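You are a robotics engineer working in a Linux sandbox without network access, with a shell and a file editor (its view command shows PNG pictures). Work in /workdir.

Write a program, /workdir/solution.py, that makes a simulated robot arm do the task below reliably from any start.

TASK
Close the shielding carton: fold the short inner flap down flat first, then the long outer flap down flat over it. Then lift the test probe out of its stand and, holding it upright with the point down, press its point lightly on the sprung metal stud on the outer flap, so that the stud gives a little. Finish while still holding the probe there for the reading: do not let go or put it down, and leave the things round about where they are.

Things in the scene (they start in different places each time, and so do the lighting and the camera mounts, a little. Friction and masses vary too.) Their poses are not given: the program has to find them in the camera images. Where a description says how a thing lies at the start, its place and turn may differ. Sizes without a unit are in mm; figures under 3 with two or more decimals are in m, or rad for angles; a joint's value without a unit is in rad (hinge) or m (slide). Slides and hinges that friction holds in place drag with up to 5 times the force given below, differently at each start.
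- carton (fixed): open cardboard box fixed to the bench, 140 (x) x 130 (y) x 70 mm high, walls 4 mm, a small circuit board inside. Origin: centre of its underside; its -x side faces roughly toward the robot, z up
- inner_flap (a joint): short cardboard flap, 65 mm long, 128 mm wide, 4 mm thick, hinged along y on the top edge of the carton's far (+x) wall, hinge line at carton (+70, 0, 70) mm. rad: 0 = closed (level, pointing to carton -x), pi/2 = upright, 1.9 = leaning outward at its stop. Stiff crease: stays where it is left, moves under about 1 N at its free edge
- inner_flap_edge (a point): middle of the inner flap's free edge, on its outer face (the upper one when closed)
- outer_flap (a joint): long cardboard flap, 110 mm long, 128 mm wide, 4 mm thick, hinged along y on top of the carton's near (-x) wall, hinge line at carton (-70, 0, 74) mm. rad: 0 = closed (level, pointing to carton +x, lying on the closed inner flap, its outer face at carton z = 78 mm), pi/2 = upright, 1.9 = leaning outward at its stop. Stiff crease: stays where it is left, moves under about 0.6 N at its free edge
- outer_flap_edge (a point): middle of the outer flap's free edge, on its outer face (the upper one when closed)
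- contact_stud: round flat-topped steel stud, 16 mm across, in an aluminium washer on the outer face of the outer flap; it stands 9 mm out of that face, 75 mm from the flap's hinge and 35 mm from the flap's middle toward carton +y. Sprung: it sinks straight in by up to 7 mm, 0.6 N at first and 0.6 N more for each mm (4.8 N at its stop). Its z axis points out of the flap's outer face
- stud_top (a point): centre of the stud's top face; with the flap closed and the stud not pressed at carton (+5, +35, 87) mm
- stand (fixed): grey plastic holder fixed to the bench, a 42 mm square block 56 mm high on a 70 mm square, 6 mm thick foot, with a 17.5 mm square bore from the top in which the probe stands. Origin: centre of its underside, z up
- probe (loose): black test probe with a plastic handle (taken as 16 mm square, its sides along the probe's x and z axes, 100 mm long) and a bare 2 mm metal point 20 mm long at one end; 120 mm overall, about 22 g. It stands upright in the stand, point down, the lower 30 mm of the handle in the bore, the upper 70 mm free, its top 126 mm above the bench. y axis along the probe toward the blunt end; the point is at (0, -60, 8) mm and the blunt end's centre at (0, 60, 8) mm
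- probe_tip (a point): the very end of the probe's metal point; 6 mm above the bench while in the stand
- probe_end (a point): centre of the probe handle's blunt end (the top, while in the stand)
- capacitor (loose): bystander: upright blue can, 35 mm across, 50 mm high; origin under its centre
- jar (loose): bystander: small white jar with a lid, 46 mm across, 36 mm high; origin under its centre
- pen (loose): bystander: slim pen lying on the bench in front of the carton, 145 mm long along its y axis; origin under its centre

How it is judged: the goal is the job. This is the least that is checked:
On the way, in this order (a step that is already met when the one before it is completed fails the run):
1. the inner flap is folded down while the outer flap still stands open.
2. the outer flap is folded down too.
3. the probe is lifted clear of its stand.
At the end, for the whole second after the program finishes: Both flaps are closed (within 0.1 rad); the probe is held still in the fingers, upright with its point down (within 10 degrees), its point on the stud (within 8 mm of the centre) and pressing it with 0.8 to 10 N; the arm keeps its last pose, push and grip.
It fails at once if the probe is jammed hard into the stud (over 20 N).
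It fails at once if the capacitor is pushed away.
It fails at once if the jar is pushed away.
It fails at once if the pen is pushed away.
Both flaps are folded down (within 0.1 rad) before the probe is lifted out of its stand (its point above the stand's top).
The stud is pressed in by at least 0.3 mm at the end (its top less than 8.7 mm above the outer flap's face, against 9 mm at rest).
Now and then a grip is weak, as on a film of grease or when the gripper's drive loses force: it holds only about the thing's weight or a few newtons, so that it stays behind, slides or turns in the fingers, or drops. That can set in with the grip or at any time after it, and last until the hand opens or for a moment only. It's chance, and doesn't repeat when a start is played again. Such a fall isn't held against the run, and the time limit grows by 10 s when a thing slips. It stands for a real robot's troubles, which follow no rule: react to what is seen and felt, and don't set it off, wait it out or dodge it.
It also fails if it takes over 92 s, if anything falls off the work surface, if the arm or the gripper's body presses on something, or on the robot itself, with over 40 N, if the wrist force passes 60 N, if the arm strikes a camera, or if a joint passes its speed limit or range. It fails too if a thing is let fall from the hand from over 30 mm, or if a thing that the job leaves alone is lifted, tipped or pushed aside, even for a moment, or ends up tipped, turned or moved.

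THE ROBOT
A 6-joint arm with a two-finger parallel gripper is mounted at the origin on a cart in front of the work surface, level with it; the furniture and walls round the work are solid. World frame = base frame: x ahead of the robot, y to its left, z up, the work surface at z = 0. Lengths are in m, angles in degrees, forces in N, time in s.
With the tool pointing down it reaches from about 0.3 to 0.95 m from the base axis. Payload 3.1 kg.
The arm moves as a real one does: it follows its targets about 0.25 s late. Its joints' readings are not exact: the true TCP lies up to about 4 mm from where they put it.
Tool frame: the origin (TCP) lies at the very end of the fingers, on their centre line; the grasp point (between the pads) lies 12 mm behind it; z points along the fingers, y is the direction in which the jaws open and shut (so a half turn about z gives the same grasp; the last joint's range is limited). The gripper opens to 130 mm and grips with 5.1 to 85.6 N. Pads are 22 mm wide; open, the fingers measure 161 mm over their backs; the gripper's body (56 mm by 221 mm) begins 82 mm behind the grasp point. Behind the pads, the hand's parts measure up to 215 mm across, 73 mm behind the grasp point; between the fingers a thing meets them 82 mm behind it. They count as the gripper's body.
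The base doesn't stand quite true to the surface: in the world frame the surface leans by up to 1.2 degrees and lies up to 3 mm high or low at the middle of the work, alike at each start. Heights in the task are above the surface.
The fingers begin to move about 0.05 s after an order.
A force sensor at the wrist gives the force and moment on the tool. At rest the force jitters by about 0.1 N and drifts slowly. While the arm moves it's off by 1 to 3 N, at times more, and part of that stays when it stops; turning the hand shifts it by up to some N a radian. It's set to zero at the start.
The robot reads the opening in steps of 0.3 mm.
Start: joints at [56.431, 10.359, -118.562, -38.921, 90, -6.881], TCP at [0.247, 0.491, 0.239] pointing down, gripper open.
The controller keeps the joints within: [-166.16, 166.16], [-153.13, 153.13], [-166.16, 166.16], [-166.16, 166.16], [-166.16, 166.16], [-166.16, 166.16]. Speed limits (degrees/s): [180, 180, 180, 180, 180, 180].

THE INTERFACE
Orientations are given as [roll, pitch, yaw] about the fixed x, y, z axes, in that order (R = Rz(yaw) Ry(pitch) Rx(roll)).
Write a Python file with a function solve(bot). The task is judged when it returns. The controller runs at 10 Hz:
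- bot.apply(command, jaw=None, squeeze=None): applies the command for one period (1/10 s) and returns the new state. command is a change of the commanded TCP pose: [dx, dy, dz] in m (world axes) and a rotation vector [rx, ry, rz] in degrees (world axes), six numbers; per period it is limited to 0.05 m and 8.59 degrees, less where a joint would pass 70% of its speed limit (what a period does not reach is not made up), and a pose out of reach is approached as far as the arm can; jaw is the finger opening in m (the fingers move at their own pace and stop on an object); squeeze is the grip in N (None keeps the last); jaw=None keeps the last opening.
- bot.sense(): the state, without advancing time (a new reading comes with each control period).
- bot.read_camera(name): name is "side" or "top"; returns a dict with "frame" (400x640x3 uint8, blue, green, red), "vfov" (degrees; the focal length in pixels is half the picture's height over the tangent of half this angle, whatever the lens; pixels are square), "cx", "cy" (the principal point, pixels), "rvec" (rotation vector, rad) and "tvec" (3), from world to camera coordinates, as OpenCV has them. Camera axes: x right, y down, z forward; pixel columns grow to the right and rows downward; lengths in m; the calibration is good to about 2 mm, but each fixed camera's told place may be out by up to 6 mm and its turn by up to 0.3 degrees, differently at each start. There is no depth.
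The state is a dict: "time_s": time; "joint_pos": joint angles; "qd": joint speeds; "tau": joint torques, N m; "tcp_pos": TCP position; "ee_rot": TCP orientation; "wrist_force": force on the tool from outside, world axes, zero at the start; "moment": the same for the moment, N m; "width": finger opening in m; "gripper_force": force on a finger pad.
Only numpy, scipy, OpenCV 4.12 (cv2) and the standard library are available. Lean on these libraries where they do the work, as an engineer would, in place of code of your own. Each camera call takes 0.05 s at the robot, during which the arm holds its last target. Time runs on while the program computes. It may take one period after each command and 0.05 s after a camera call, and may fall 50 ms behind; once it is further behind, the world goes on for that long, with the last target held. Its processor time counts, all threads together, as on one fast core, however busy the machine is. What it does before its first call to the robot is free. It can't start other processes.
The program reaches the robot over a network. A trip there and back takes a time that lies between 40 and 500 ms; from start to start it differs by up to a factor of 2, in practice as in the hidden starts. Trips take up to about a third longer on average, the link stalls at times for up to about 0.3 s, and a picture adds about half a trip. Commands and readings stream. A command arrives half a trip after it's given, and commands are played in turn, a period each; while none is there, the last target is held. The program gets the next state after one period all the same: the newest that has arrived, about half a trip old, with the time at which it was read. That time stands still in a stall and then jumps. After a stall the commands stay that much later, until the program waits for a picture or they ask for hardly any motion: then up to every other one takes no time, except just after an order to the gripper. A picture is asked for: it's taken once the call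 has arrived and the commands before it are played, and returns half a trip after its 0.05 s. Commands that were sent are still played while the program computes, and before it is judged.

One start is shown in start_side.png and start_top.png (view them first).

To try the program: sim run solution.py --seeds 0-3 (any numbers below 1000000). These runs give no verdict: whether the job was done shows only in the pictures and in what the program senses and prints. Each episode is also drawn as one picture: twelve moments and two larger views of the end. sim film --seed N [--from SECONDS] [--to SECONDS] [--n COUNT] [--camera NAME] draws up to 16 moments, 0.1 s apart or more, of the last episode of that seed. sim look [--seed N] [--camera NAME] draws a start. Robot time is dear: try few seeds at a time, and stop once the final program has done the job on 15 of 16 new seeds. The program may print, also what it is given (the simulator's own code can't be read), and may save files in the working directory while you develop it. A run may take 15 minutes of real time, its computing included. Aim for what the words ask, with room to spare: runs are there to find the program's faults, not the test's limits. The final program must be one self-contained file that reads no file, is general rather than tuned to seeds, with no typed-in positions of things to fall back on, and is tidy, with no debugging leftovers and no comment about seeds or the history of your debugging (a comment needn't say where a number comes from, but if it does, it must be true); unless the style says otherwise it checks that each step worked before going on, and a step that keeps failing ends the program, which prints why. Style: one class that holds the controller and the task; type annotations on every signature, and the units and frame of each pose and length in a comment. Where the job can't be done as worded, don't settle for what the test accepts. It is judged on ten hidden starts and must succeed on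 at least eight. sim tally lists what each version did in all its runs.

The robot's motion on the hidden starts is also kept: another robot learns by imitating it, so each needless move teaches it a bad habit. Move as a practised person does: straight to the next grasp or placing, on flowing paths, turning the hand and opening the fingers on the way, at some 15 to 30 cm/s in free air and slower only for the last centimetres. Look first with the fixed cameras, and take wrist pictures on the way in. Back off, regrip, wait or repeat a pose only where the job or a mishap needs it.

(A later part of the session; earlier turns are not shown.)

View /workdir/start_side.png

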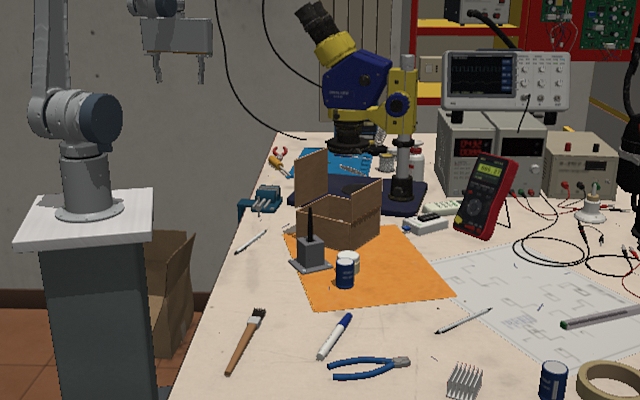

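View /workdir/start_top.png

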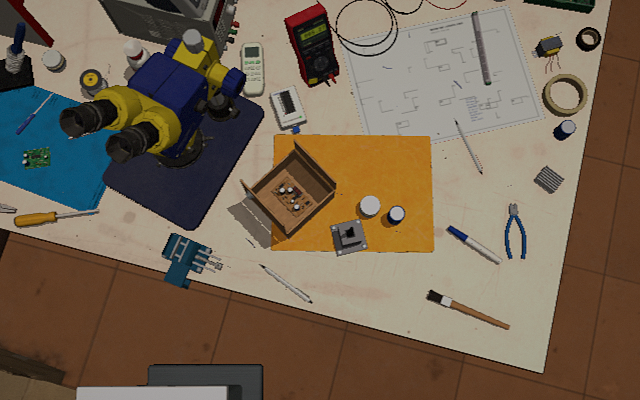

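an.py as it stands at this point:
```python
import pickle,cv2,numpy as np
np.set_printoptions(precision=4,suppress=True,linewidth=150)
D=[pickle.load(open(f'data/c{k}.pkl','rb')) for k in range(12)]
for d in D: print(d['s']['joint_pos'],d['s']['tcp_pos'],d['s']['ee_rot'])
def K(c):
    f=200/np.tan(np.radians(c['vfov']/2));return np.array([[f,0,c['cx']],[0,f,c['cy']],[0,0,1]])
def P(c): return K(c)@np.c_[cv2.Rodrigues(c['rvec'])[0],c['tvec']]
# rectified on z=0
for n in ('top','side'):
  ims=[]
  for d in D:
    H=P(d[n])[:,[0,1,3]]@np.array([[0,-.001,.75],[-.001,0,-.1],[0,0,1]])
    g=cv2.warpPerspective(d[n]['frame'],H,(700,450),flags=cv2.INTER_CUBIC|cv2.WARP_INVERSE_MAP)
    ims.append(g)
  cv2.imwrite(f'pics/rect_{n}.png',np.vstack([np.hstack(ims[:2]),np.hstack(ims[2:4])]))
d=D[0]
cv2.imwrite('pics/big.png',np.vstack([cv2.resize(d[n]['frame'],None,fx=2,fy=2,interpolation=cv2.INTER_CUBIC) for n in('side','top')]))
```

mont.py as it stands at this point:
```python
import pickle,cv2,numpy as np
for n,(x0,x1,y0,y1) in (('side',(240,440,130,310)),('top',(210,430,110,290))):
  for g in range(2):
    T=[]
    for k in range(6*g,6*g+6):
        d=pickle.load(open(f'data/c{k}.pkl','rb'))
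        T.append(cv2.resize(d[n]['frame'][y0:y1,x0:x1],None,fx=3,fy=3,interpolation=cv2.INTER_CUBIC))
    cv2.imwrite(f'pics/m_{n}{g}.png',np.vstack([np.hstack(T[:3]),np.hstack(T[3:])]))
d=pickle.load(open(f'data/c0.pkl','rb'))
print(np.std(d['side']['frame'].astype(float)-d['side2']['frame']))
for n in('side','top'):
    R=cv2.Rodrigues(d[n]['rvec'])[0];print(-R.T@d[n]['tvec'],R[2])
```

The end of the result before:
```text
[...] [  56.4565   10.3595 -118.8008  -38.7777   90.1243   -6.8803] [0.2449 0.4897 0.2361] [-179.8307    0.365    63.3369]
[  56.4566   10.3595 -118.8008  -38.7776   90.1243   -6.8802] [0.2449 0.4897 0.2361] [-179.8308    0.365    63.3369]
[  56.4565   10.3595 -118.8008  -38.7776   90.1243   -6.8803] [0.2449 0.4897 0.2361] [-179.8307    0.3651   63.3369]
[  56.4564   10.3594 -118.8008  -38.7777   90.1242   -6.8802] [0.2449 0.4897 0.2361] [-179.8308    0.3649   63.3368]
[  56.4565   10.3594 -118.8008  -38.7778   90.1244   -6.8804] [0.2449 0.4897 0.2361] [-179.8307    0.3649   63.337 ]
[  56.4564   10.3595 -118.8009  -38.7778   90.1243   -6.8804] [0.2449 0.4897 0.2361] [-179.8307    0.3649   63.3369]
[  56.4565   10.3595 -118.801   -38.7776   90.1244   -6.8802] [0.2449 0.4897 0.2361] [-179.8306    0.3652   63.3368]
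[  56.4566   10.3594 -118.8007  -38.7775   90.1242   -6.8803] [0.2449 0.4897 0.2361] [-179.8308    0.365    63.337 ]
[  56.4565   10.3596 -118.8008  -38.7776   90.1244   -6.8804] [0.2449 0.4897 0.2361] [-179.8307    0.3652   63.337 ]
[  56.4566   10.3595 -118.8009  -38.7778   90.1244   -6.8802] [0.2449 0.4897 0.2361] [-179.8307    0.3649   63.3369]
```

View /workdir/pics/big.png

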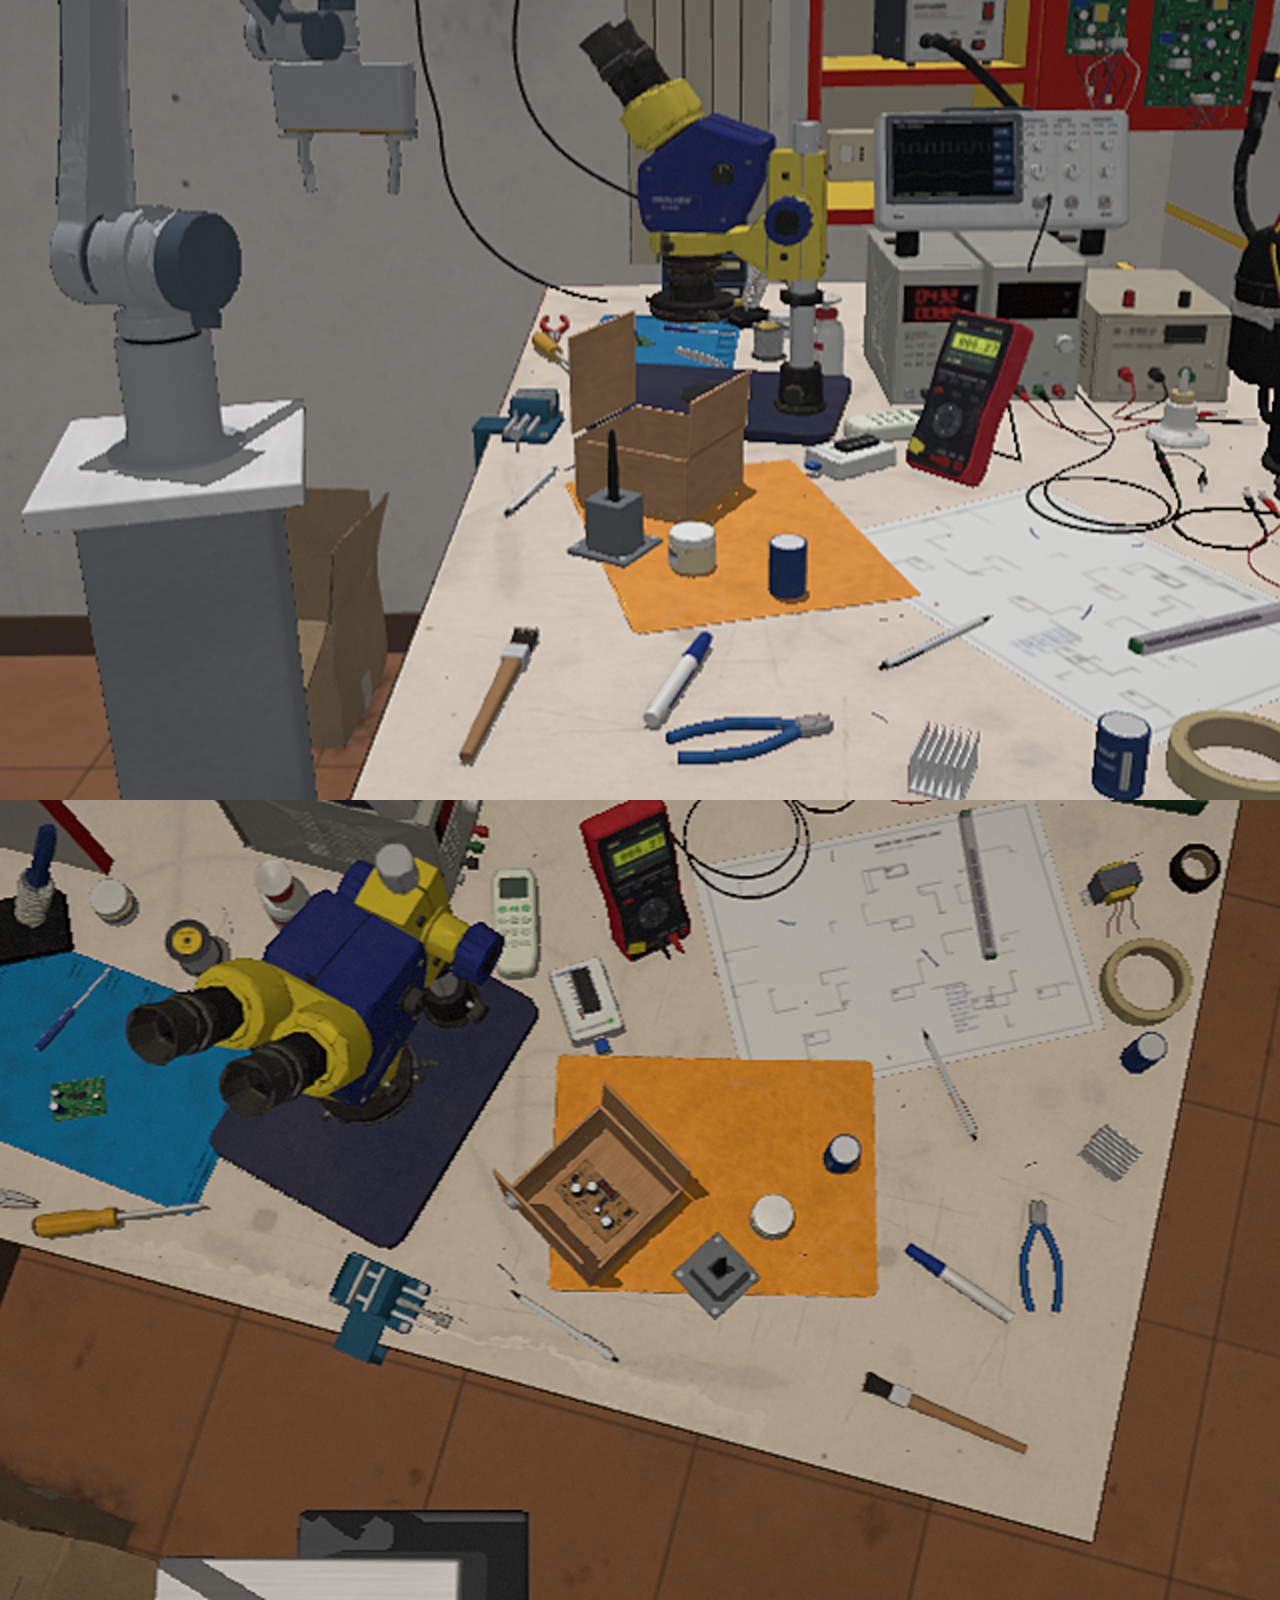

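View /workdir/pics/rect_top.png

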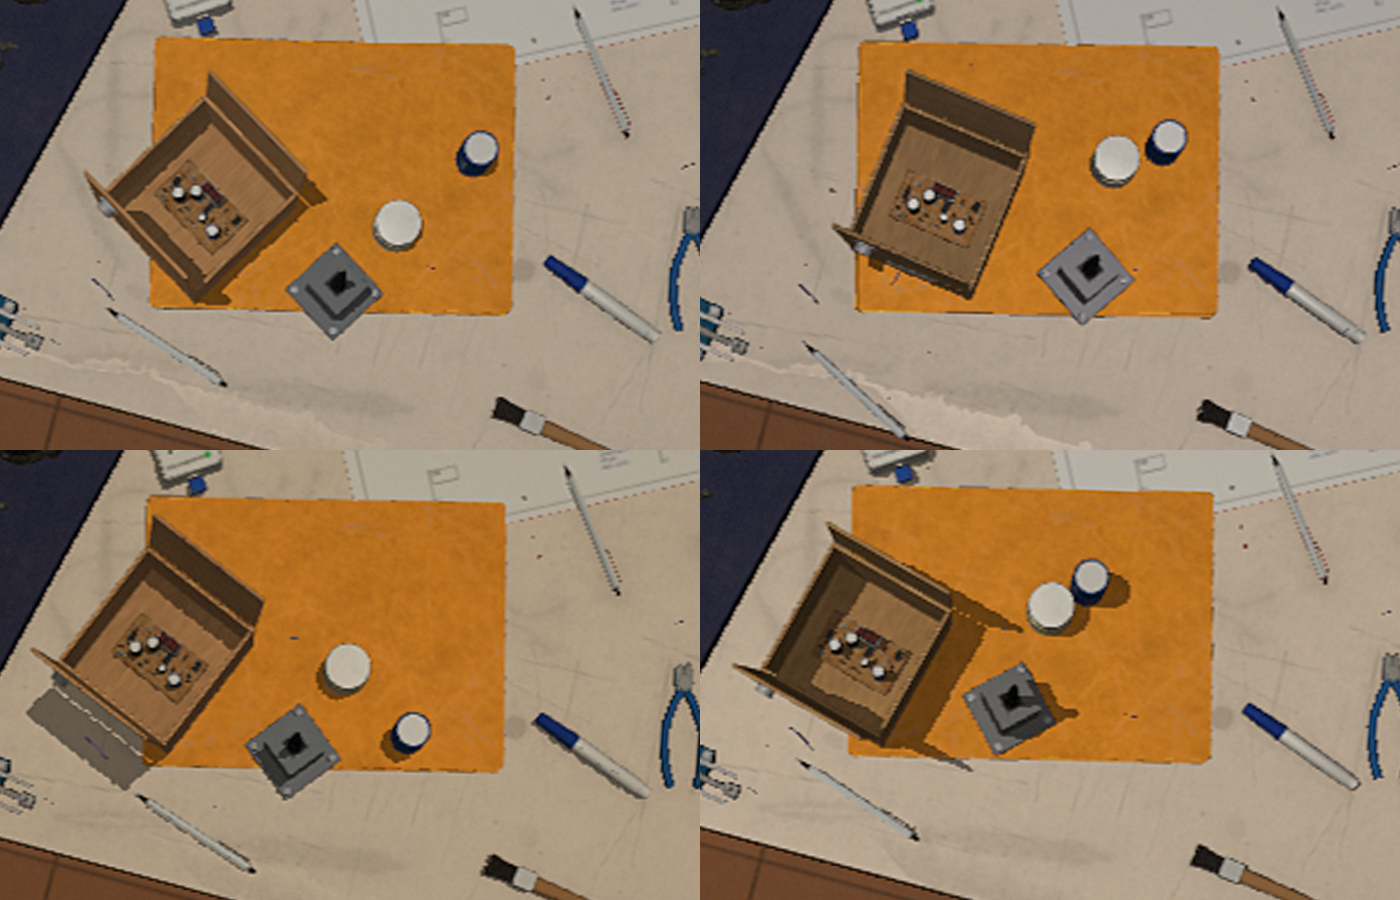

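```bash
cd /workdir; cat >> an.py <<'E'
def tri(a,b):
    X=cv2.triangulatePoints(P(d['side']),P(d['top']),np.array(a,float)[:,None]/2,(np.array(b,float)-[0,800])[:,None]/2);return (X[:3]/X[3]).ravel()
print('eye1',tri((600,45),(250,1085)),'eye2',tri((610,35),(155,1030)),'ring',tri((690,305),(370,1075)),'pole',tri((807,125),(397,860)),'knob',tri((790,218),(485,950)),'head',tri((650,180),(360,1050)),'mm',tri((1000,320),(625,805)))
# stand-in for camera error: shifts of rectified pictures
for n in('top','side'):
  G=[]
  for d in D:
    H=P(d[n])[:,[0,1,3]]@np.array([[0,-.001,.95],[-.001,0,-.3],[0,0,1]])
    g=cv2.warpPerspective(d[n]['frame'],H,(450,330),flags=cv2.INTER_CUBIC|cv2.WARP_INVERSE_MAP)
    g=cv2.GaussianBlur(g,(0,0),1.5).astype(np.float32)[...,0]
    G.append(np.hypot(cv2.Sobel(g,-1,1,0),cv2.Sobel(g,-1,0,1)))
  S=[]
  for g in G:
    r=cv2.matchTemplate(g,G[0][45:-45,45:-45],cv2.TM_CCOEFF_NORMED);S.append(cv2.minMaxLoc(r)[3])
  S=np.array(S)-45.;print(n,(S-S.mean(0)).round().T)
E
python3 an.py | tail -5
```

```text
eye1 [ 0.5381 -0.0565  0.4704] eye2 [0.5727 0.0165 0.4808] ring [ 0.64   -0.0755  0.1528] pole [ 0.7678 -0.1412  0.3754] knob [ 0.7238 -0.2067  0.2781] head [ 0.5994 -0.1013  0.3187] mm [ 0.9269 -0.3343  0.1717]
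top [[ 2.  5. -7. -1. -0.  2.  1. -1.  3. -1. -2.  1.]
 [-4. -1.  4. -7.  8. -3.  2. -4.  0. -8.  0.  8.]]
side [[  6.   9.  11. -11.   6.  -7.  -7.  -3.  12.  -1. -10. -10.]
 [  5.   1.  -0.  -4.   4.  -7.  -0.   4.  -0.   7.  -1.  -4.]]
```

```bash
cd /workdir; cat > per.py <<'E'
import cv2, numpy as np
from scipy.optimize import minimize
from scipy.spatial.transform import Rotation as Rot
cv2.setNumThreads(1)
def frame(pos, yaw=0., pitch=0.):
    c,s,cp,sp=np.cos(yaw),np.sin(yaw),np.cos(pitch),np.sin(pitch)
    return np.array([[c*cp,-s,c*sp,pos[0]],[s*cp,c,s*sp,pos[1]],[-sp,0,cp,pos[2]],[0,0,0,1.]])
def block(T,lo,hi): return (T,np.array(lo)*1e-3,np.array(hi)*1e-3)
def carton(p):
    T=frame(p[:3],p[3])
    I=T@frame((.07,0,.07),np.pi,-p[4]); O=T@frame((-.07,0,.074),0,-p[5])
    return [block(T,(-70,-65,0),(70,-61,70)),block(T,(-70,61,0),(70,65,70)),block(T,(-70,-65,0),(-66,65,70)),block(T,(66,-65,0),(70,65,70)),
      block(I,(0,-64,0),(65,64,4)),block(O,(0,-64,0),(110,64,4))]
def stand(p):
    T=frame(p[:3],p[3])
    return [block(T,(-35,-35,0),(35,35,6)),block(T,(-21,-21,6),(21,21,56)),block(T,(-6,-6,56),(6,6,126))]
CORN=np.array([[i>>2&1,i>>1&1,i&1] for i in range(8)])
EDG=np.array([(a,a|b) for a in range(8) for b in(1,2,4) if not a&b])
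def corners(bl): return np.vstack([(lo+CORN*(hi-lo))@T[:3,:3].T+T[:3,3] for T,lo,hi in bl])
def view(c):
    f=200/np.tan(np.radians(c['vfov']/2));K=np.array([[f,0,c['cx']],[0,f,c['cy']],[0,0,1]]);R=cv2.Rodrigues(c['rvec'])[0]
    g=cv2.resize(c['frame'],None,fx=2,fy=2,interpolation=cv2.INTER_CUBIC)
    return dict(P=K@np.c_[R,c['tvec']],eye=-R.T@c['tvec'],img=c['frame'])
def proj(v,X):
    h=X@v['P'][:,:3].T+v['P'][:,3];return h[...,:2]/h[...,2:]
def tensor(img):
    g=np.sqrt(img.astype(np.float32)+4)
    gx=cv2.Scharr(g,-1,1,0)/32;gy=cv2.Scharr(g,-1,0,1)/32
    return np.dstack([(gx*gx).sum(2),(gx*gy).sum(2),(gy*gy).sum(2)])
def samples(bl,v,occ=(),step=.005):
    C=corners(bl);E=np.vstack([EDG+8*i for i in range(len(bl))])
    L=np.linalg.norm(C[E[:,0]]-C[E[:,1]],axis=1);n=np.where(L>.013,L/step,0).astype(int)
    e=np.repeat(E,n,0);t=np.concatenate([(np.arange(k)+.5)/k for k in n if k])[:,None]
    X=C[e[:,0]]*(1-t)+C[e[:,1]]*t;ok=np.ones(len(X),bool)
    for T,lo,hi in list(bl)+list(occ):
        o=(X-T[:3,3])@T[:3,:3];d=(v['eye']-X)@T[:3,:3]+1e-12
        a,b=(lo+2e-4-o)/d,(hi-2e-4-o)/d
        ok&=~(np.minimum(a,b).max(1).clip(0)<np.maximum(a,b).min(1))
    return e[ok],t[ok]
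def pts(bl,v,s):
    e,t=s;u=proj(v,corners(bl));a,b=u[e[:,0]],u[e[:,1]];d=b-a;l=np.linalg.norm(d,axis=1,keepdims=True)+1e-9
    return a+d*t,d[:,::-1]*[1,-1]/l
def draw(img,bl,v,off=(0,0),sc=4,occ=()):
    p,n=pts(bl,v,samples(bl,v,occ))
    for q in p+off: cv2.circle(img,tuple(((q+.5)*sc-.5).round().astype(int).tolist()),1,(0,255,0),-1)
E
cat > t1.py <<'E'
from per import *
import pickle,time
def coarse(v,z,sx,sy,yaws,K=8):
    res=.002;N=400;out=[]
    for yaw in yaws:
        A=frame((.55,-.3,z),yaw)@np.array([[res,0,-res*N/2],[0,res,-res*N/2],[0,0,0],[0,0,1]])
        g=cv2.warpPerspective(v['sq'],v['P']@A,(N,N),flags=cv2.INTER_LINEAR|cv2.WARP_INVERSE_MAP)
        ex=cv2.transform(np.abs(cv2.Sobel(g,-1,1,0,ksize=1)),np.ones((1,3)));ey=cv2.transform(np.abs(cv2.Sobel(g,-1,0,1,ksize=1)),np.ones((1,3)))
        a,b=round(sx/2/res),round(sy/2/res)
        ex=cv2.blur(ex/(ex+2),(3,2*b+1));ey=cv2.blur(ey/(ey+2),(2*a+1,3))
        S=np.roll(ex,a,1)*np.roll(ex,-a,1)*np.roll(ey,b,0)*np.roll(ey,-b,0)
        _,m,_,l=cv2.minMaxLoc(S);out.append((m**.25,*(A@[*l,1])[:2],np.degrees(yaw)))
    return sorted(out)[::-1][:K]
np.set_printoptions(precision=3,suppress=True,linewidth=150)
for k in range(12):
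    d=pickle.load(open(f'data/c{k}.pkl','rb'));v=view(d['top']);v['sq']=np.sqrt(v['img'].astype(np.float32)+4)
    t=time.time()
    print(k,np.array(coarse(v,.07,.136,.126,np.radians(np.arange(-72,15,3)),4)).ravel(),time.time()-t)
    print('  ',np.array(coarse(v,.006,.07,.07,np.radians(np.arange(0,90,5)),4)).ravel())
E
python3 t1.py
```

```text
0 [  0.652   0.543  -0.304 -45.      0.645   0.543  -0.304 -48.      0.584   0.54   -0.303 -51.      0.574   0.542  -0.303 -42.   ] 0.11531925201416016
   [ 0.661  0.746  0.186 20.     0.647  0.458 -0.434 45.     0.639  0.459 -0.434 40.     0.569  0.886 -0.365 10.   ]
1 [  0.702   0.54   -0.342 -24.      0.698   0.541  -0.341 -21.      0.618   0.538  -0.341 -27.      0.618   0.539  -0.341 -18.   ] 0.10684609413146973
   [ 0.682  0.473 -0.485 40.     0.625  0.472 -0.485 45.     0.599  0.736  0.183 20.     0.598  0.473 -0.486 35.   ]
2 [  0.719   0.537  -0.262 -39.      0.695   0.538  -0.262 -36.      0.647   0.538  -0.262 -42.      0.615   0.536  -0.262 -33.   ] 0.1141519546508789
   [ 0.658  0.446 -0.392 35.     0.628  0.447 -0.392 40.     0.589  0.446 -0.392 30.     0.581  0.878 -0.354 10.   ]
3 [  0.726   0.544  -0.262 -30.      0.664   0.543  -0.262 -33.      0.659   0.542  -0.262 -27.      0.587   0.54   -0.263 -24.   ] 0.11017608642578125
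   [ 0.688  0.49  -0.408 30.     0.656  0.491 -0.409 25.     0.603  0.49  -0.41  35.     0.601  0.75   0.19  20.   ]
4 [  0.765   0.54   -0.338 -45.      0.733   0.54   -0.336 -48.      0.697   0.539  -0.339 -42.      0.67    0.539  -0.337 -51.   ] 0.11319828033447266
   [ 0.713  0.731  0.19  20.     0.633  0.444 -0.467 15.     0.597  0.685  0.054 25.     0.589  0.874 -0.363 10.   ]
5 [  0.71    0.561  -0.265 -24.      0.662   0.559  -0.265 -21.      0.633   0.558  -0.266 -27.      0.58    0.559  -0.267 -18.   ] 0.1072072982788086
   [ 0.628  0.515 -0.41  55.     0.611  0.515 -0.409 60.     0.561  0.742  0.189 20.     0.549  0.696  0.059 25.   ]
6 [  0.775   0.56   -0.278 -60.      0.707   0.561  -0.277 -63.      0.705   0.561  -0.276 -57.      0.606   0.557  -0.277 -66.   ] 0.10353922843933105
   [ 0.675  0.744  0.186 20.     0.627  0.418 -0.354  0.     0.62   0.419 -0.353 85.     0.602  0.88  -0.364 10.   ]
7 [  0.689   0.533  -0.24  -27.      0.683   0.533  -0.242 -30.      0.642   0.532  -0.242 -24.      0.624   0.533  -0.241 -33.   ] 0.10660648345947266
   [ 0.667  0.468 -0.377 65.     0.615  0.467 -0.376 70.     0.59   0.469 -0.376 60.     0.587  0.886 -0.361 10.   ]
8 [  0.668   0.493  -0.253 -27.      0.639   0.492  -0.252 -24.      0.633   0.492  -0.253 -30.      0.584   0.483  -0.249 -33.   ] 0.10891389846801758
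   [ 0.664  0.448 -0.41  45.     0.651  0.747  0.189 20.     0.612  0.447 -0.41  50.     0.601  0.448 -0.412 40.   ]
9 [  0.719   0.579  -0.261 -27.      0.682   0.579  -0.26  -24.      0.647   0.579  -0.261 -30.      0.619   0.578  -0.261 -21.   ] 0.1117100715637207
   [ 0.664  0.544 -0.411 70.     0.652  0.543 -0.41  75.     0.635  0.752  0.193 20.     0.583  0.872 -0.36   0.   ]
10 [  0.616   0.518  -0.247 -30.      0.602   0.505  -0.237 -33.      0.588   0.504  -0.241 -27.      0.566   0.514  -0.244 -36.   ] 0.11182904243469238
   [ 0.627  0.74   0.19  20.     0.621  0.445 -0.397 65.     0.604  0.446 -0.397 60.     0.542  0.881 -0.359 10.   ]
11 [  0.594   0.538  -0.249 -33.      0.566   0.539  -0.25  -36.      0.565   0.54   -0.25  -30.      0.554   0.957  -0.464   6.   ] 0.10277605056762695
   [ 0.716  0.739  0.192 20.     0.657  0.455 -0.376 30.     0.608  0.456 -0.375 35.     0.598  0.456 -0.377 25.   ]
```

```bash
cd /workdir; cat > t2.py <<'E'
from per import *
import pickle,time,sys
exec(open('t1.py').read().split('np.set_print')[0])
def score(v,p,n,off=(0,0)):
    q=(p+off).astype(np.float32)
    J=cv2.remap(v['J'],q[None],None,cv2.INTER_CUBIC)[0]
    a=J[:,0]*n[:,0]**2+2*J[:,1]*n[:,0]*n[:,1]+J[:,2]*n[:,1]**2
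    s=np.sqrt(np.maximum(2*a-J[:,0]-J[:,2],0))
    return (s/(s+1.5)).mean()
def nm(f,x0,steps,n=300):
    x0=np.array(x0,float);steps=np.array(steps)
    r=minimize(lambda u:-f(x0+u*steps),np.zeros(len(x0)),method='Nelder-Mead',options=dict(initial_simplex=np.vstack([np.zeros(len(x0)),np.eye(len(x0))]),xatol=.03,fatol=1e-3,maxfev=n))
    return x0+r.x*steps,-r.fun
def fit(d):
    V=[view(d[n]) for n in('top','side')]
    for v in V: v['sq']=np.sqrt(v['img'].astype(np.float32)+4);v['J']=tensor(v['img'])
    top,side=V
    m,x,y,yaw=coarse(top,.07,.136,.126,np.radians(np.arange(-72,15,3)))[0]
    p=np.array([x,y,0,np.radians(yaw),1.6,1.6])
    bl=carton(p);s=samples(bl[:4],side);P,N=pts(bl[:4],side,s)
    off=np.array(max(((u,w) for u in range(-9,10) for w in range(-7,8)),key=lambda o:score(side,P,N,o)),float)
    for j in(4,5):
        def f(a):
            q=p.copy();q[j]=a;b=carton(q)[j:j+1]
            return sum(score(v,*pts(b,v,samples(b,v)),o) for v,o in((top,(0,0)),(side,off)))
        p[j]=max(np.arange(1.1,1.95,.04),key=f)
    S=[samples(carton(p),v) for v in V]
    def f(u):
        b=carton([u[0],u[1],0,*u[2:5]]);return score(top,*pts(b,top,S[0]))+score(side,*pts(b,side,S[1]),u[5:])
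    u,sc=nm(f,[*p[:2],*p[3:],*off],[.002,.002,.02,.03,.03,.7,.7]);p=np.array([u[0],u[1],0,*u[2:5]]);off=u[5:]
    res=[]
    for m,x,y,yaw in coarse(top,.006,.07,.07,np.radians(np.arange(0,90,5)),8):
        q=[x,y,0,np.radians(yaw)];b=stand(q)
        res.append((sum(score(v,*pts(b,v,samples(b,v)),o) for v,o in((top,(0,0)),(side,off))),q))
    res.sort(reverse=True);q=res[0][1]
    S=[samples(stand(q),v,step=.003) for v in V]
    def f(u):
        b=stand([u[0],u[1],0,u[2]]);return score(top,*pts(b,top,S[0]))+score(side,*pts(b,side,S[1]),u[3:])
    u,sc2=nm(f,[*q[:2],q[3],*off],[.002,.002,.03,.7,.7])
    print(p,off,round(sc,2),u,round(sc2,2),np.array([r[0] for r in res]).round(2))
    return V,p,off,[u[0],u[1],0,u[2]],u[3:]
np.set_printoptions(precision=3,suppress=True,linewidth=200)
T=[]
for k in range(12):
    d=pickle.load(open(f'data/c{k}.pkl','rb'));t=time.time()
    V,p,off,q,off2=fit(d)
    for v,o,o2 in zip(V,((0,0),off),((0,0),off2)):
        im=cv2.resize(v['img'],None,fx=4,fy=4,interpolation=cv2.INTER_CUBIC);draw(im,carton(p),v,o);draw(im,stand(q),v,o2)
        c=(proj(v,(p[:3]+q[:3])/2+[0,0,.06])*4).astype(int)
        T.append(im[c[1]-280:c[1]+260,c[0]-290:c[0]+250])
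print(time.time()-t)
for g in range(2): cv2.imwrite(f'pics/fit{g}.png',np.vstack([np.hstack(T[i:i+4]) for i in range(12*g,12*g+12,4)]))
E
python3 t2.py
```

View /workdir/pics/fit1.png

```text
[ 0.541 -0.302  0.    -0.809  1.657  1.552] [-2.72   0.005] 0.94 [ 0.458 -0.433  0.756 -2.826  1.751] 0.91 [0.71 0.69 0.49 0.39 0.39 0.39 0.39 0.37]
[ 0.54  -0.34   0.    -0.392  1.755  1.641] [0.28  0.785] 1.06 [ 0.473 -0.486  0.708  0.965  1.841] 0.96 [0.77 0.71 0.69 0.46 0.4  0.39 0.31 0.27]
[ 0.541 -0.261  0.    -0.663  1.798  1.66 ] [4.564 1.26 ] 0.95 [ 0.447 -0.392  0.641  4.83   3.233] 0.89 [0.72 0.68 0.64 0.42 0.42 0.4  0.38 0.37]
[ 0.545 -0.261  0.    -0.521  1.554  1.717] [-2.593 -3.045] 0.97 [ 0.491 -0.409  0.501 -2.945 -1.42 ] 0.85 [0.69 0.66 0.57 0.5  0.39 0.36 0.32 0.31]
[ 0.54  -0.337  0.    -0.79   1.599  1.583] [2.037 0.886] 0.99 [ 0.443 -0.466  0.305  2.689  2.168] 0.95 [0.81 0.48 0.37 0.35 0.34 0.33 0.33 0.29]
[ 0.562 -0.265  0.    -0.413  1.723  1.746] [ 1.053 -2.39 ] 0.97 [ 0.515 -0.41   1.002  1.23  -1.467] 0.87 [0.74 0.74 0.65 0.48 0.32 0.32 0.32 0.24]
[ 0.562 -0.278  0.    -1.038  1.687  1.699] [-1.388 -2.86 ] 1.14 [ 0.419 -0.353 -0.023 -1.341 -1.309] 1.16 [1.03 0.98 0.52 0.41 0.4  0.4  0.38 0.26]
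[ 0.535 -0.238  0.    -0.498  1.404  1.629] [-3.437 -0.255] 0.97 [ 0.468 -0.377  1.137 -2.874 -0.021] 1.04 [1.   0.88 0.85 0.37 0.36 0.34 0.34 0.33]
[ 0.485 -0.248  0.    -0.476  1.431  1.488] [1.477 0.694] 1.0 [ 0.448 -0.41   0.803  2.701  2.124] 0.92 [0.72 0.68 0.67 0.47 0.38 0.38 0.37 0.28]
[ 0.582 -0.26   0.    -0.452  1.749  1.727] [-6.803  0.202] 0.97 [ 0.543 -0.411  1.273 -5.967  0.636] 1.04 [0.92 0.87 0.71 0.48 0.37 0.35 0.35 0.34]
[ 0.514 -0.244  0.    -0.539  1.624  1.529] [-1.59  -3.303] 0.9 [ 0.446 -0.397  1.119 -0.657 -1.569] 0.83 [0.58 0.55 0.54 0.39 0.35 0.34 0.32 0.32]
[ 0.542 -0.25   0.    -0.564  1.437  1.443] [ 2.347 -3.685] 0.93 [ 0.456 -0.375  0.504  2.401 -2.787] 0.77 [0.72 0.66 0.59 0.43 0.37 0.37 0.36 0.35]
0.3091921806335449
```

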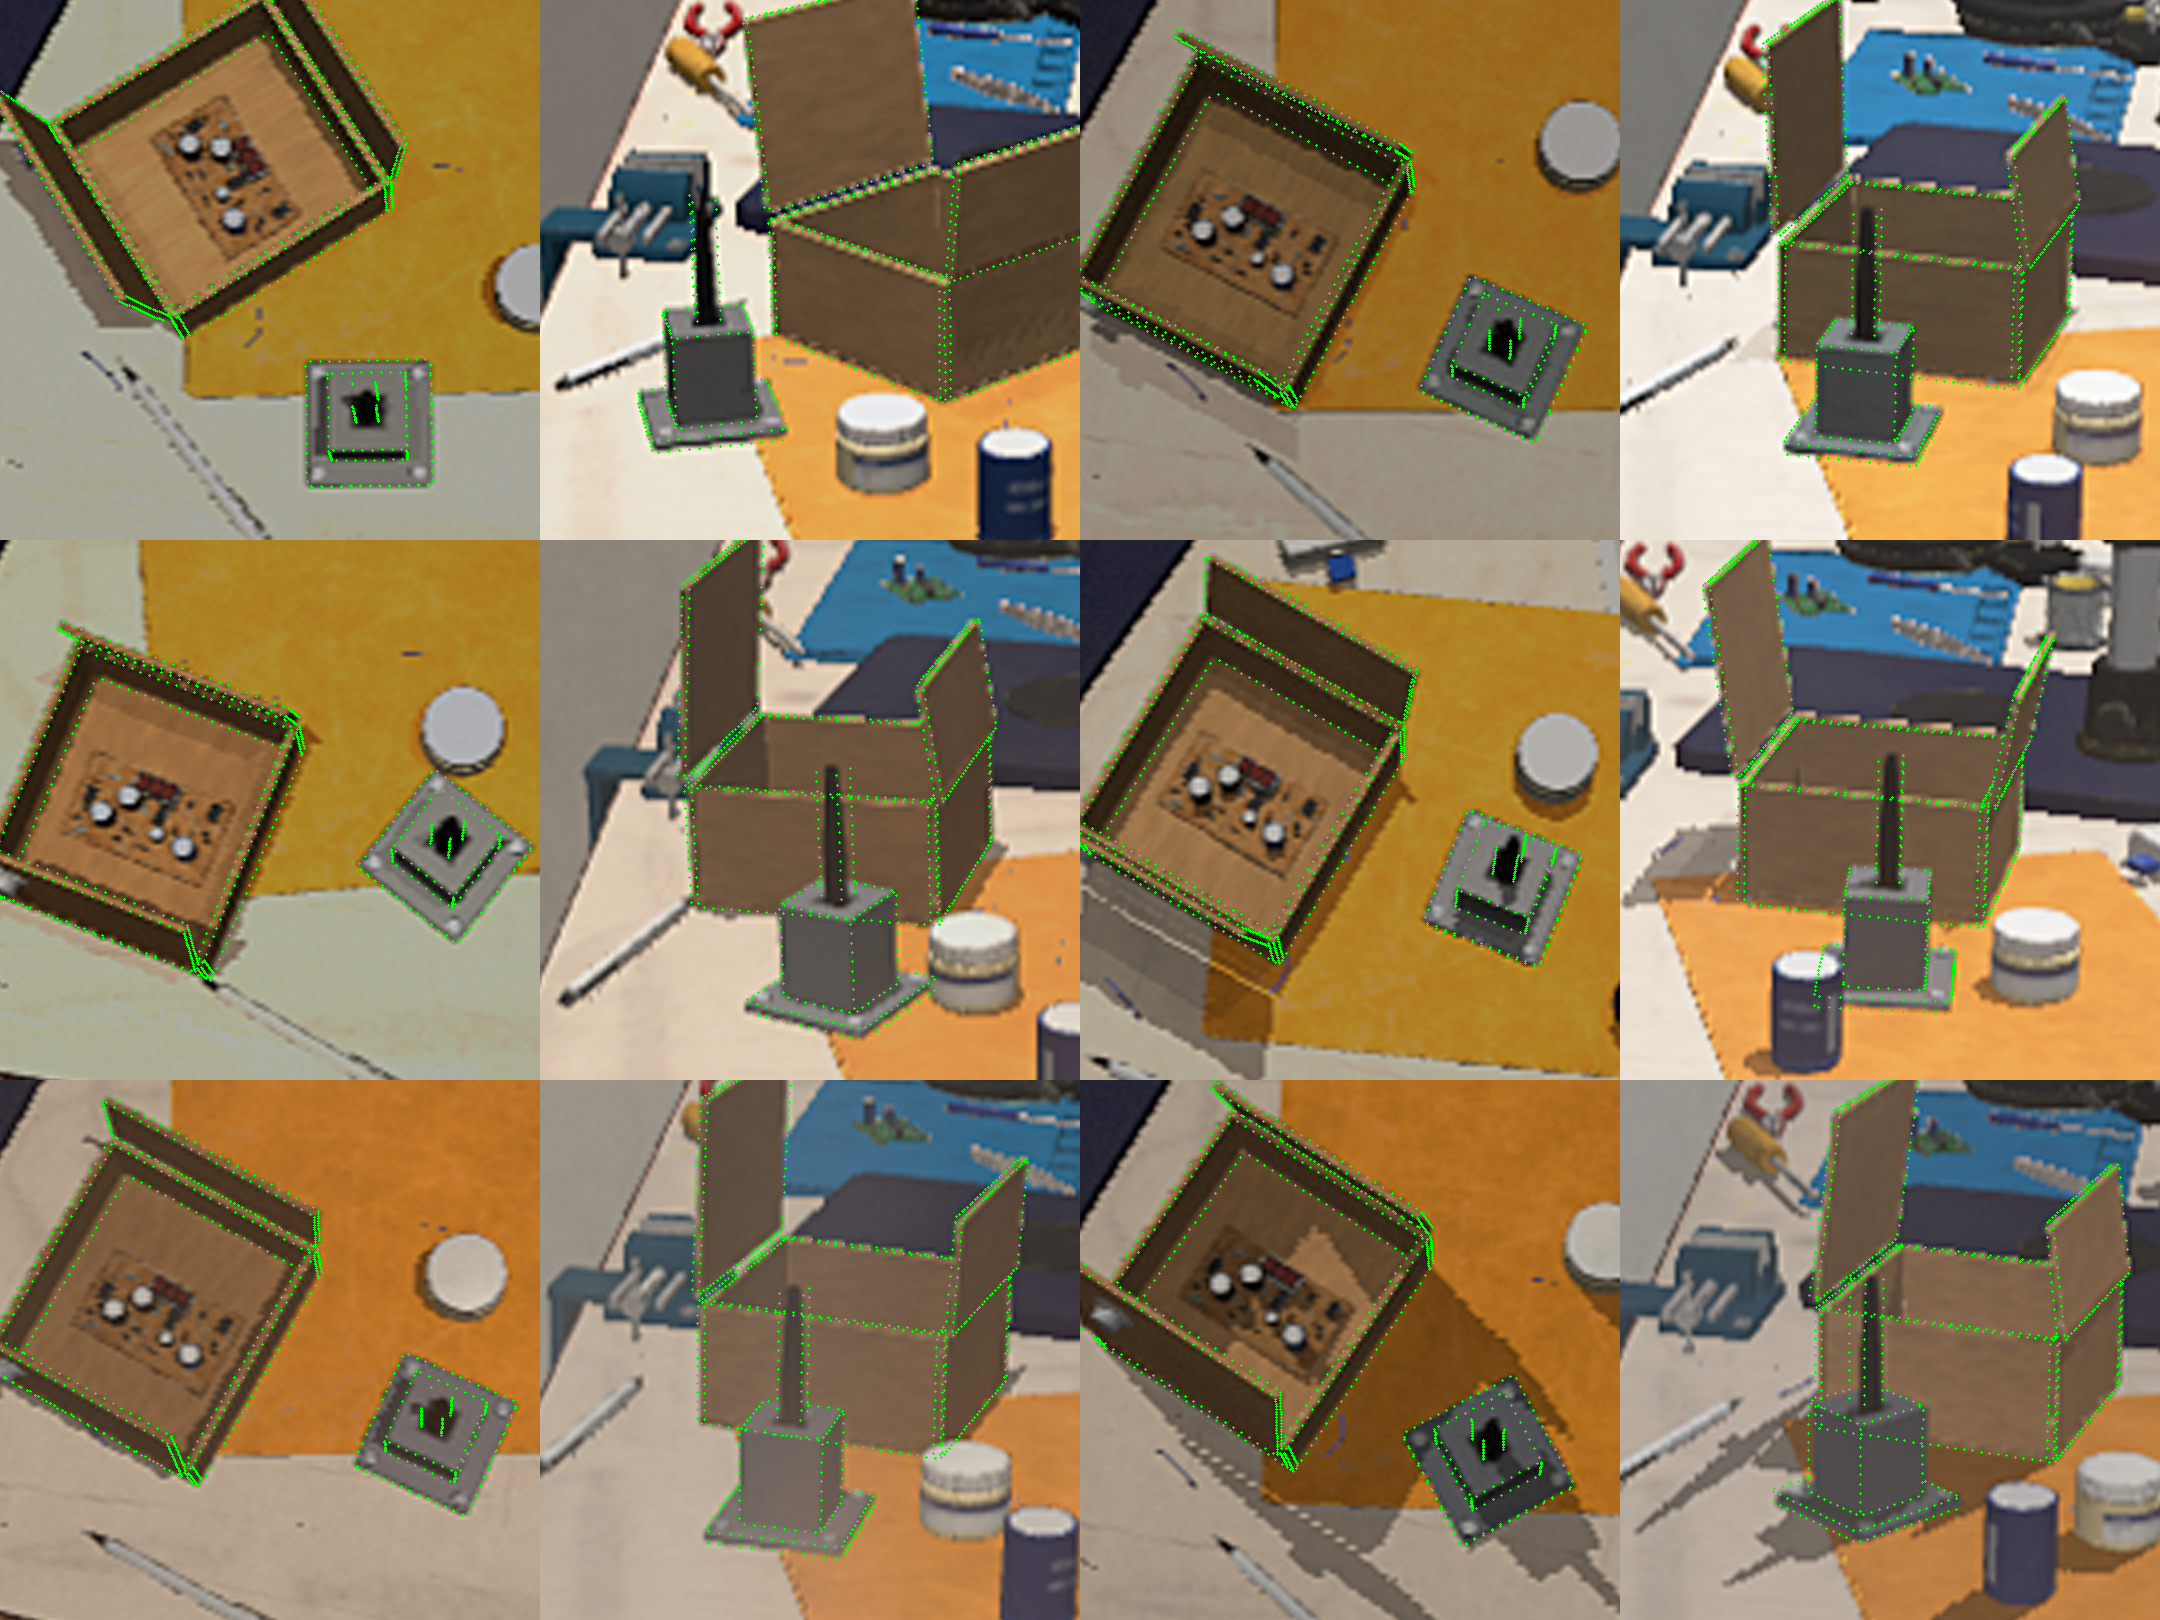

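```bash
cd /workdir; cat > t3.py <<'E'
from per import *
import pickle
d=pickle.load(open('data/c9.pkl','rb'))
a=cv2.resize(d['side']['frame'][0:240,270:450],None,fx=4,fy=4,interpolation=cv2.INTER_CUBIC)
b=cv2.resize(d['top']['frame'][0:240,50:330],None,fx=4,fy=4,interpolation=cv2.INTER_CUBIC)
cv2.imwrite('pics/z.png',cv2.convertScaleAbs(np.hstack([a,b]),alpha=1.6))
E
python3 t3.py
```

View /workdir/pics/z.png

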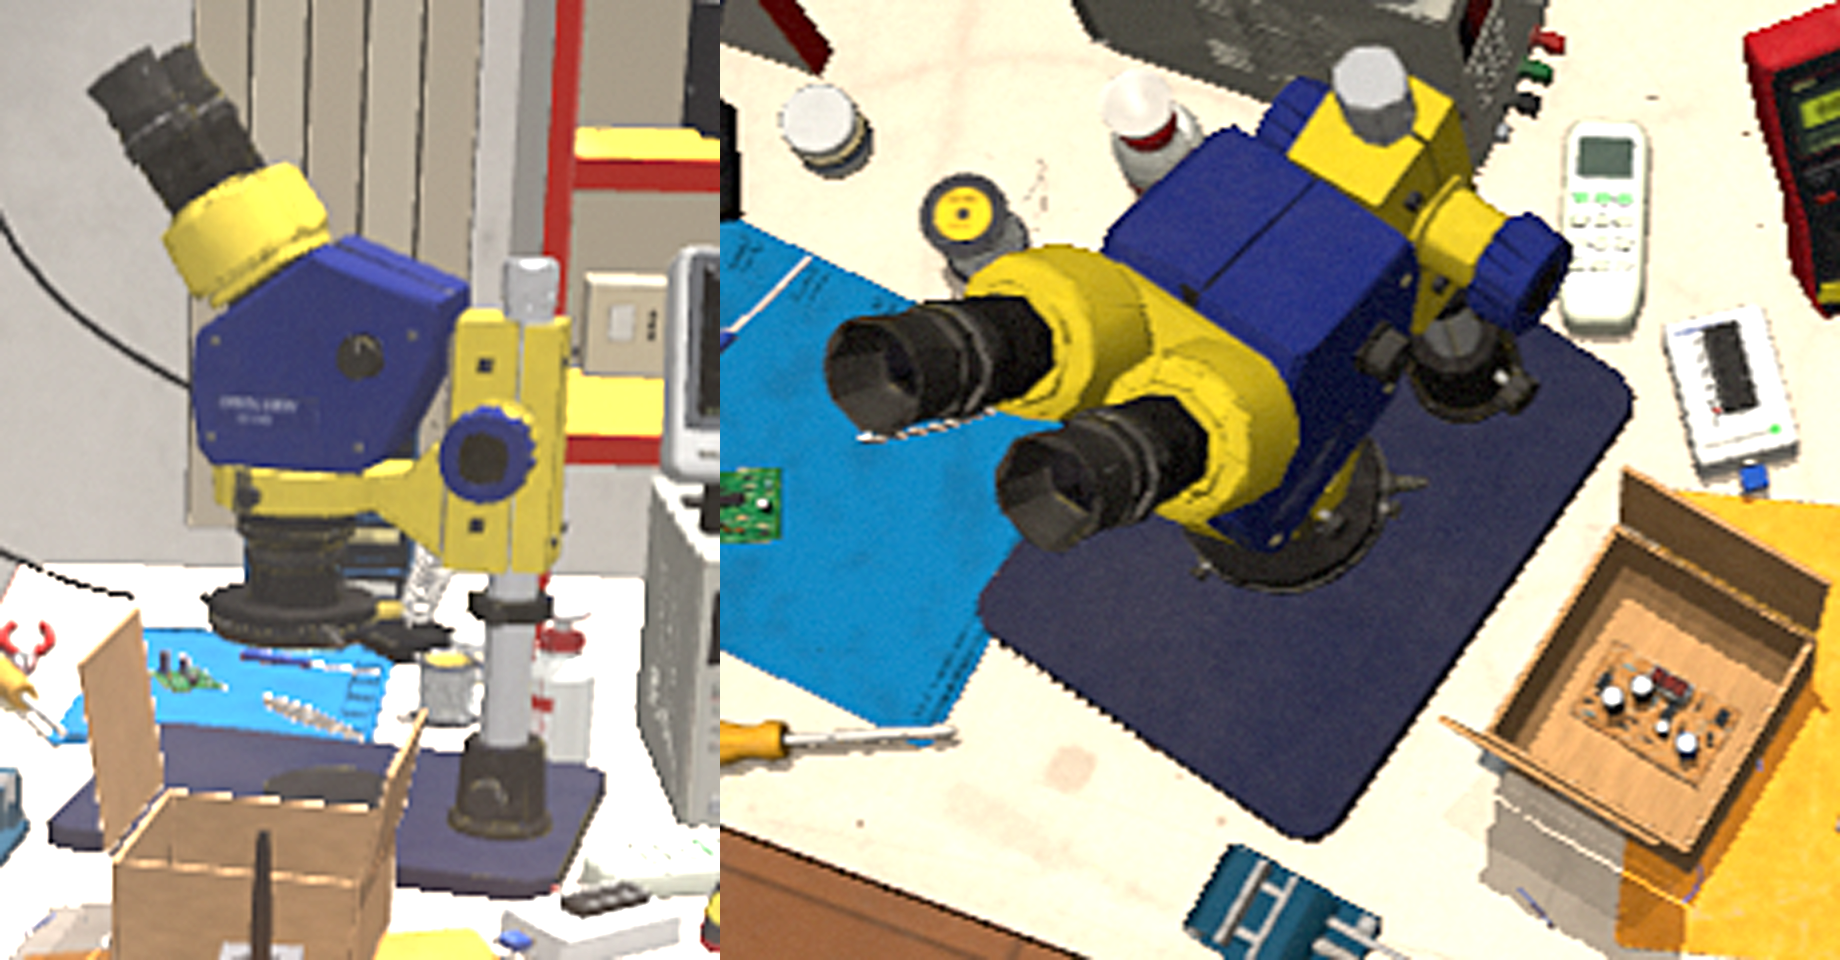

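```bash
cd /workdir; mkdir -p log; cat > ex_body.py <<'E'
from scipy.interpolate import splprep, splev, BSpline
import pickle
def rot(p): return Rot.from_euler('ZXY',[p[3]+np.pi/2,np.pi+p[4],p[5]])
class A:
    def __init__(s,bot):
        s.bot=bot;s.st=bot.sense();r=Rot.from_euler('xyz',s.st['ee_rot'],degrees=True)
        e=r.as_euler('ZXY');s.R=r
        s.p=np.r_[s.st['tcp_pos'],np.radians(s.st['ee_rot'][2]-90),0,0];s.L=[];s.pics=[];s.tag=''
    def step(s,p,**k):
        R=rot(p);s.st=s.bot.apply([*(p[:3]-s.p[:3]),*(R*s.R.inv()).as_rotvec(degrees=True)],**k);s.p=np.array(p);s.R=R;s.L.append((s.tag,s.p,s.st))
    def go(s,W,v,**k):
        W=np.vstack([s.p,W]);n=len(W);d=min(2,n-1)
        t=np.r_[[0]*d,np.linspace(0,1,n-d+1),[1]*d];P=BSpline(t,W,d)(np.linspace(0,1,400))
        ds=np.linalg.norm(np.diff(P,axis=0)*[1,1,1,.2,.2,.2],axis=1);S=np.r_[0,ds.cumsum()]
        V=np.minimum(v,np.sqrt(2*.5*np.minimum(S,S[-1]-S)));T=np.r_[0,(2*ds/(V[1:]+V[:-1]+1e-9)).cumsum()]
        for t in np.linspace(0,T[-1],int(np.ceil(T[-1]*10))+1)[1:]:
            s.step(np.array([np.interp(t,T,c) for c in P.T]),**k)
    def hold(s,n,**k):
        for _ in range(n): s.step(s.p,**k)
    def snap(s):
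        d={n:s.bot.read_camera(n) for n in('top','side')};d['s']=s.bot.sense();d['tag']=s.tag;s.pics.append(d);return d
    def down(s,F,n,dz=.0007):
        s.hold(5);f0=s.st['wrist_force'][2]
        for _ in range(n):
            s.step(s.p-[0,0,dz,0,0,0])
            if s.st['wrist_force'][2]-f0>F:break
        s.hold(6)
def solve(bot):
    a=A(bot)
    try:
        V,c,off,q,_=fit(a.snap());T=frame(c[:3],c[3])
        L=lambda x,y,z,lean=0,dy=0: np.r_[(T@[x/1e3,y/1e3,z/1e3,1])[:3],c[3]+dy,np.radians(lean),0]
        print(rot(L(0,0,0,20)).as_matrix()[:,2]@T[:3,0]); sg=-np.sign(rot(L(0,0,0,20)).as_matrix()[:,2]@T[:3,0]);l=20*sg
        a.tag='transit';a.go([np.r_[.32,.15,.24,a.p[3],0,0],np.r_[.35,-.2,.24,c[3],0,0],L(0,-15,230,l/2),L(125,-15,200,l),L(125,-15,120,l)],.28,jaw=0,squeeze=40)
        a.hold(6);a.snap()
        a.tag='inner';a.go([L(70+12-45*np.cos(t),-15,76+45*np.sin(t),l) for t in np.linspace(1.6,.3,6)],.08)
        a.tag='press';a.down(15,35);a.snap()
        a.tag='over';a.go([L(40,-15,215,l/2),L(-125,-15,215),L(-125,-15,160)],.25)
        a.tag='outer';a.go([L(-70-12+88*np.cos(t),-15,78+88*np.sin(t)) for t in np.linspace(1.7,.16,7)],.12)
        a.tag='press';a.down(15,35);a.snap()
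        az=c[3]-.26;az=az+(q[3]-az+np.pi/4)%(np.pi/2)-np.pi/4
        a.tag='tostand';a.go([L(0,-15,165),np.r_[q[:2],.165,az,0,0],np.r_[q[:2],.14,az,0,0]],.2,jaw=.06)
        a.hold(6);a.snap()
        a.tag='desc';a.go([np.r_[q[:2],.08,az,0,0]],.1);a.hold(6);a.snap()
        a.tag='grip';a.hold(20,jaw=0,squeeze=12);a.snap()
        a.tag='lift';a.go([np.r_[q[:2],.2,az,0,0]],.08);a.hold(5);a.snap()
        a.tag='carry';a.go([L(5,35,185,0,-.26)],.15);a.hold(5);a.snap()
        a.tag='stud';a.down(4,45);a.snap()
    finally:
        pickle.dump((a.L,a.pics,c,off,q),open('/workdir/log/ex.pkl','wb'))
E
python3 - <<'E'
s=open('/workdir/per.py').read()+open('/workdir/t1.py').read().split('np.set_print')[0].replace('from per import *','')
t=open('/workdir/t2.py').read();s+=t[t.index('def score'):t.index('np.set_print')]+open('/workdir/ex_body.py').read()
open('/workdir/ex.py','w').write(s)
E
sim run ex.py --seeds 1; ls pics
```

```text
seed 1: stopped at 0.00 s: the program stopped with an error, or used up its computing time (0.0 s)
  peaks (forces smoothed over 0.04 s; joint_speed as a share of its limit): {'wrist_N': 0.0, 'joint_speed': 0.0}
  printed:
    Traceback (most recent call last):
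      File "/workdir/ex.py", line 89, in solve
        V,c,off,q,_=fit(a.snap());T=frame(c[:3],c[3])
                    ^^^
    NameError: name 'fit' is not defined
    
    During handling of the above exception, another exception occurred:
    
    Traceback (most recent call last):
      File "/workdir/ex.py", line 108, in solve
        pickle.dump((a.L,a.pics,c,off,q),open('/workdir/log/ex.pkl','wb'))
                                ^
    UnboundLocalError: cannot access local variable 'c' where it is not associated with a value
1 run
big.png
fit0.png
fit1.png
look_1.png
look_2.png
look_3.png
look_4.png
look_5.png
m_side0.png
m_side1.png
m_top0.png
m_top1.png
rect_side.png
rect_top.png
z.png
```

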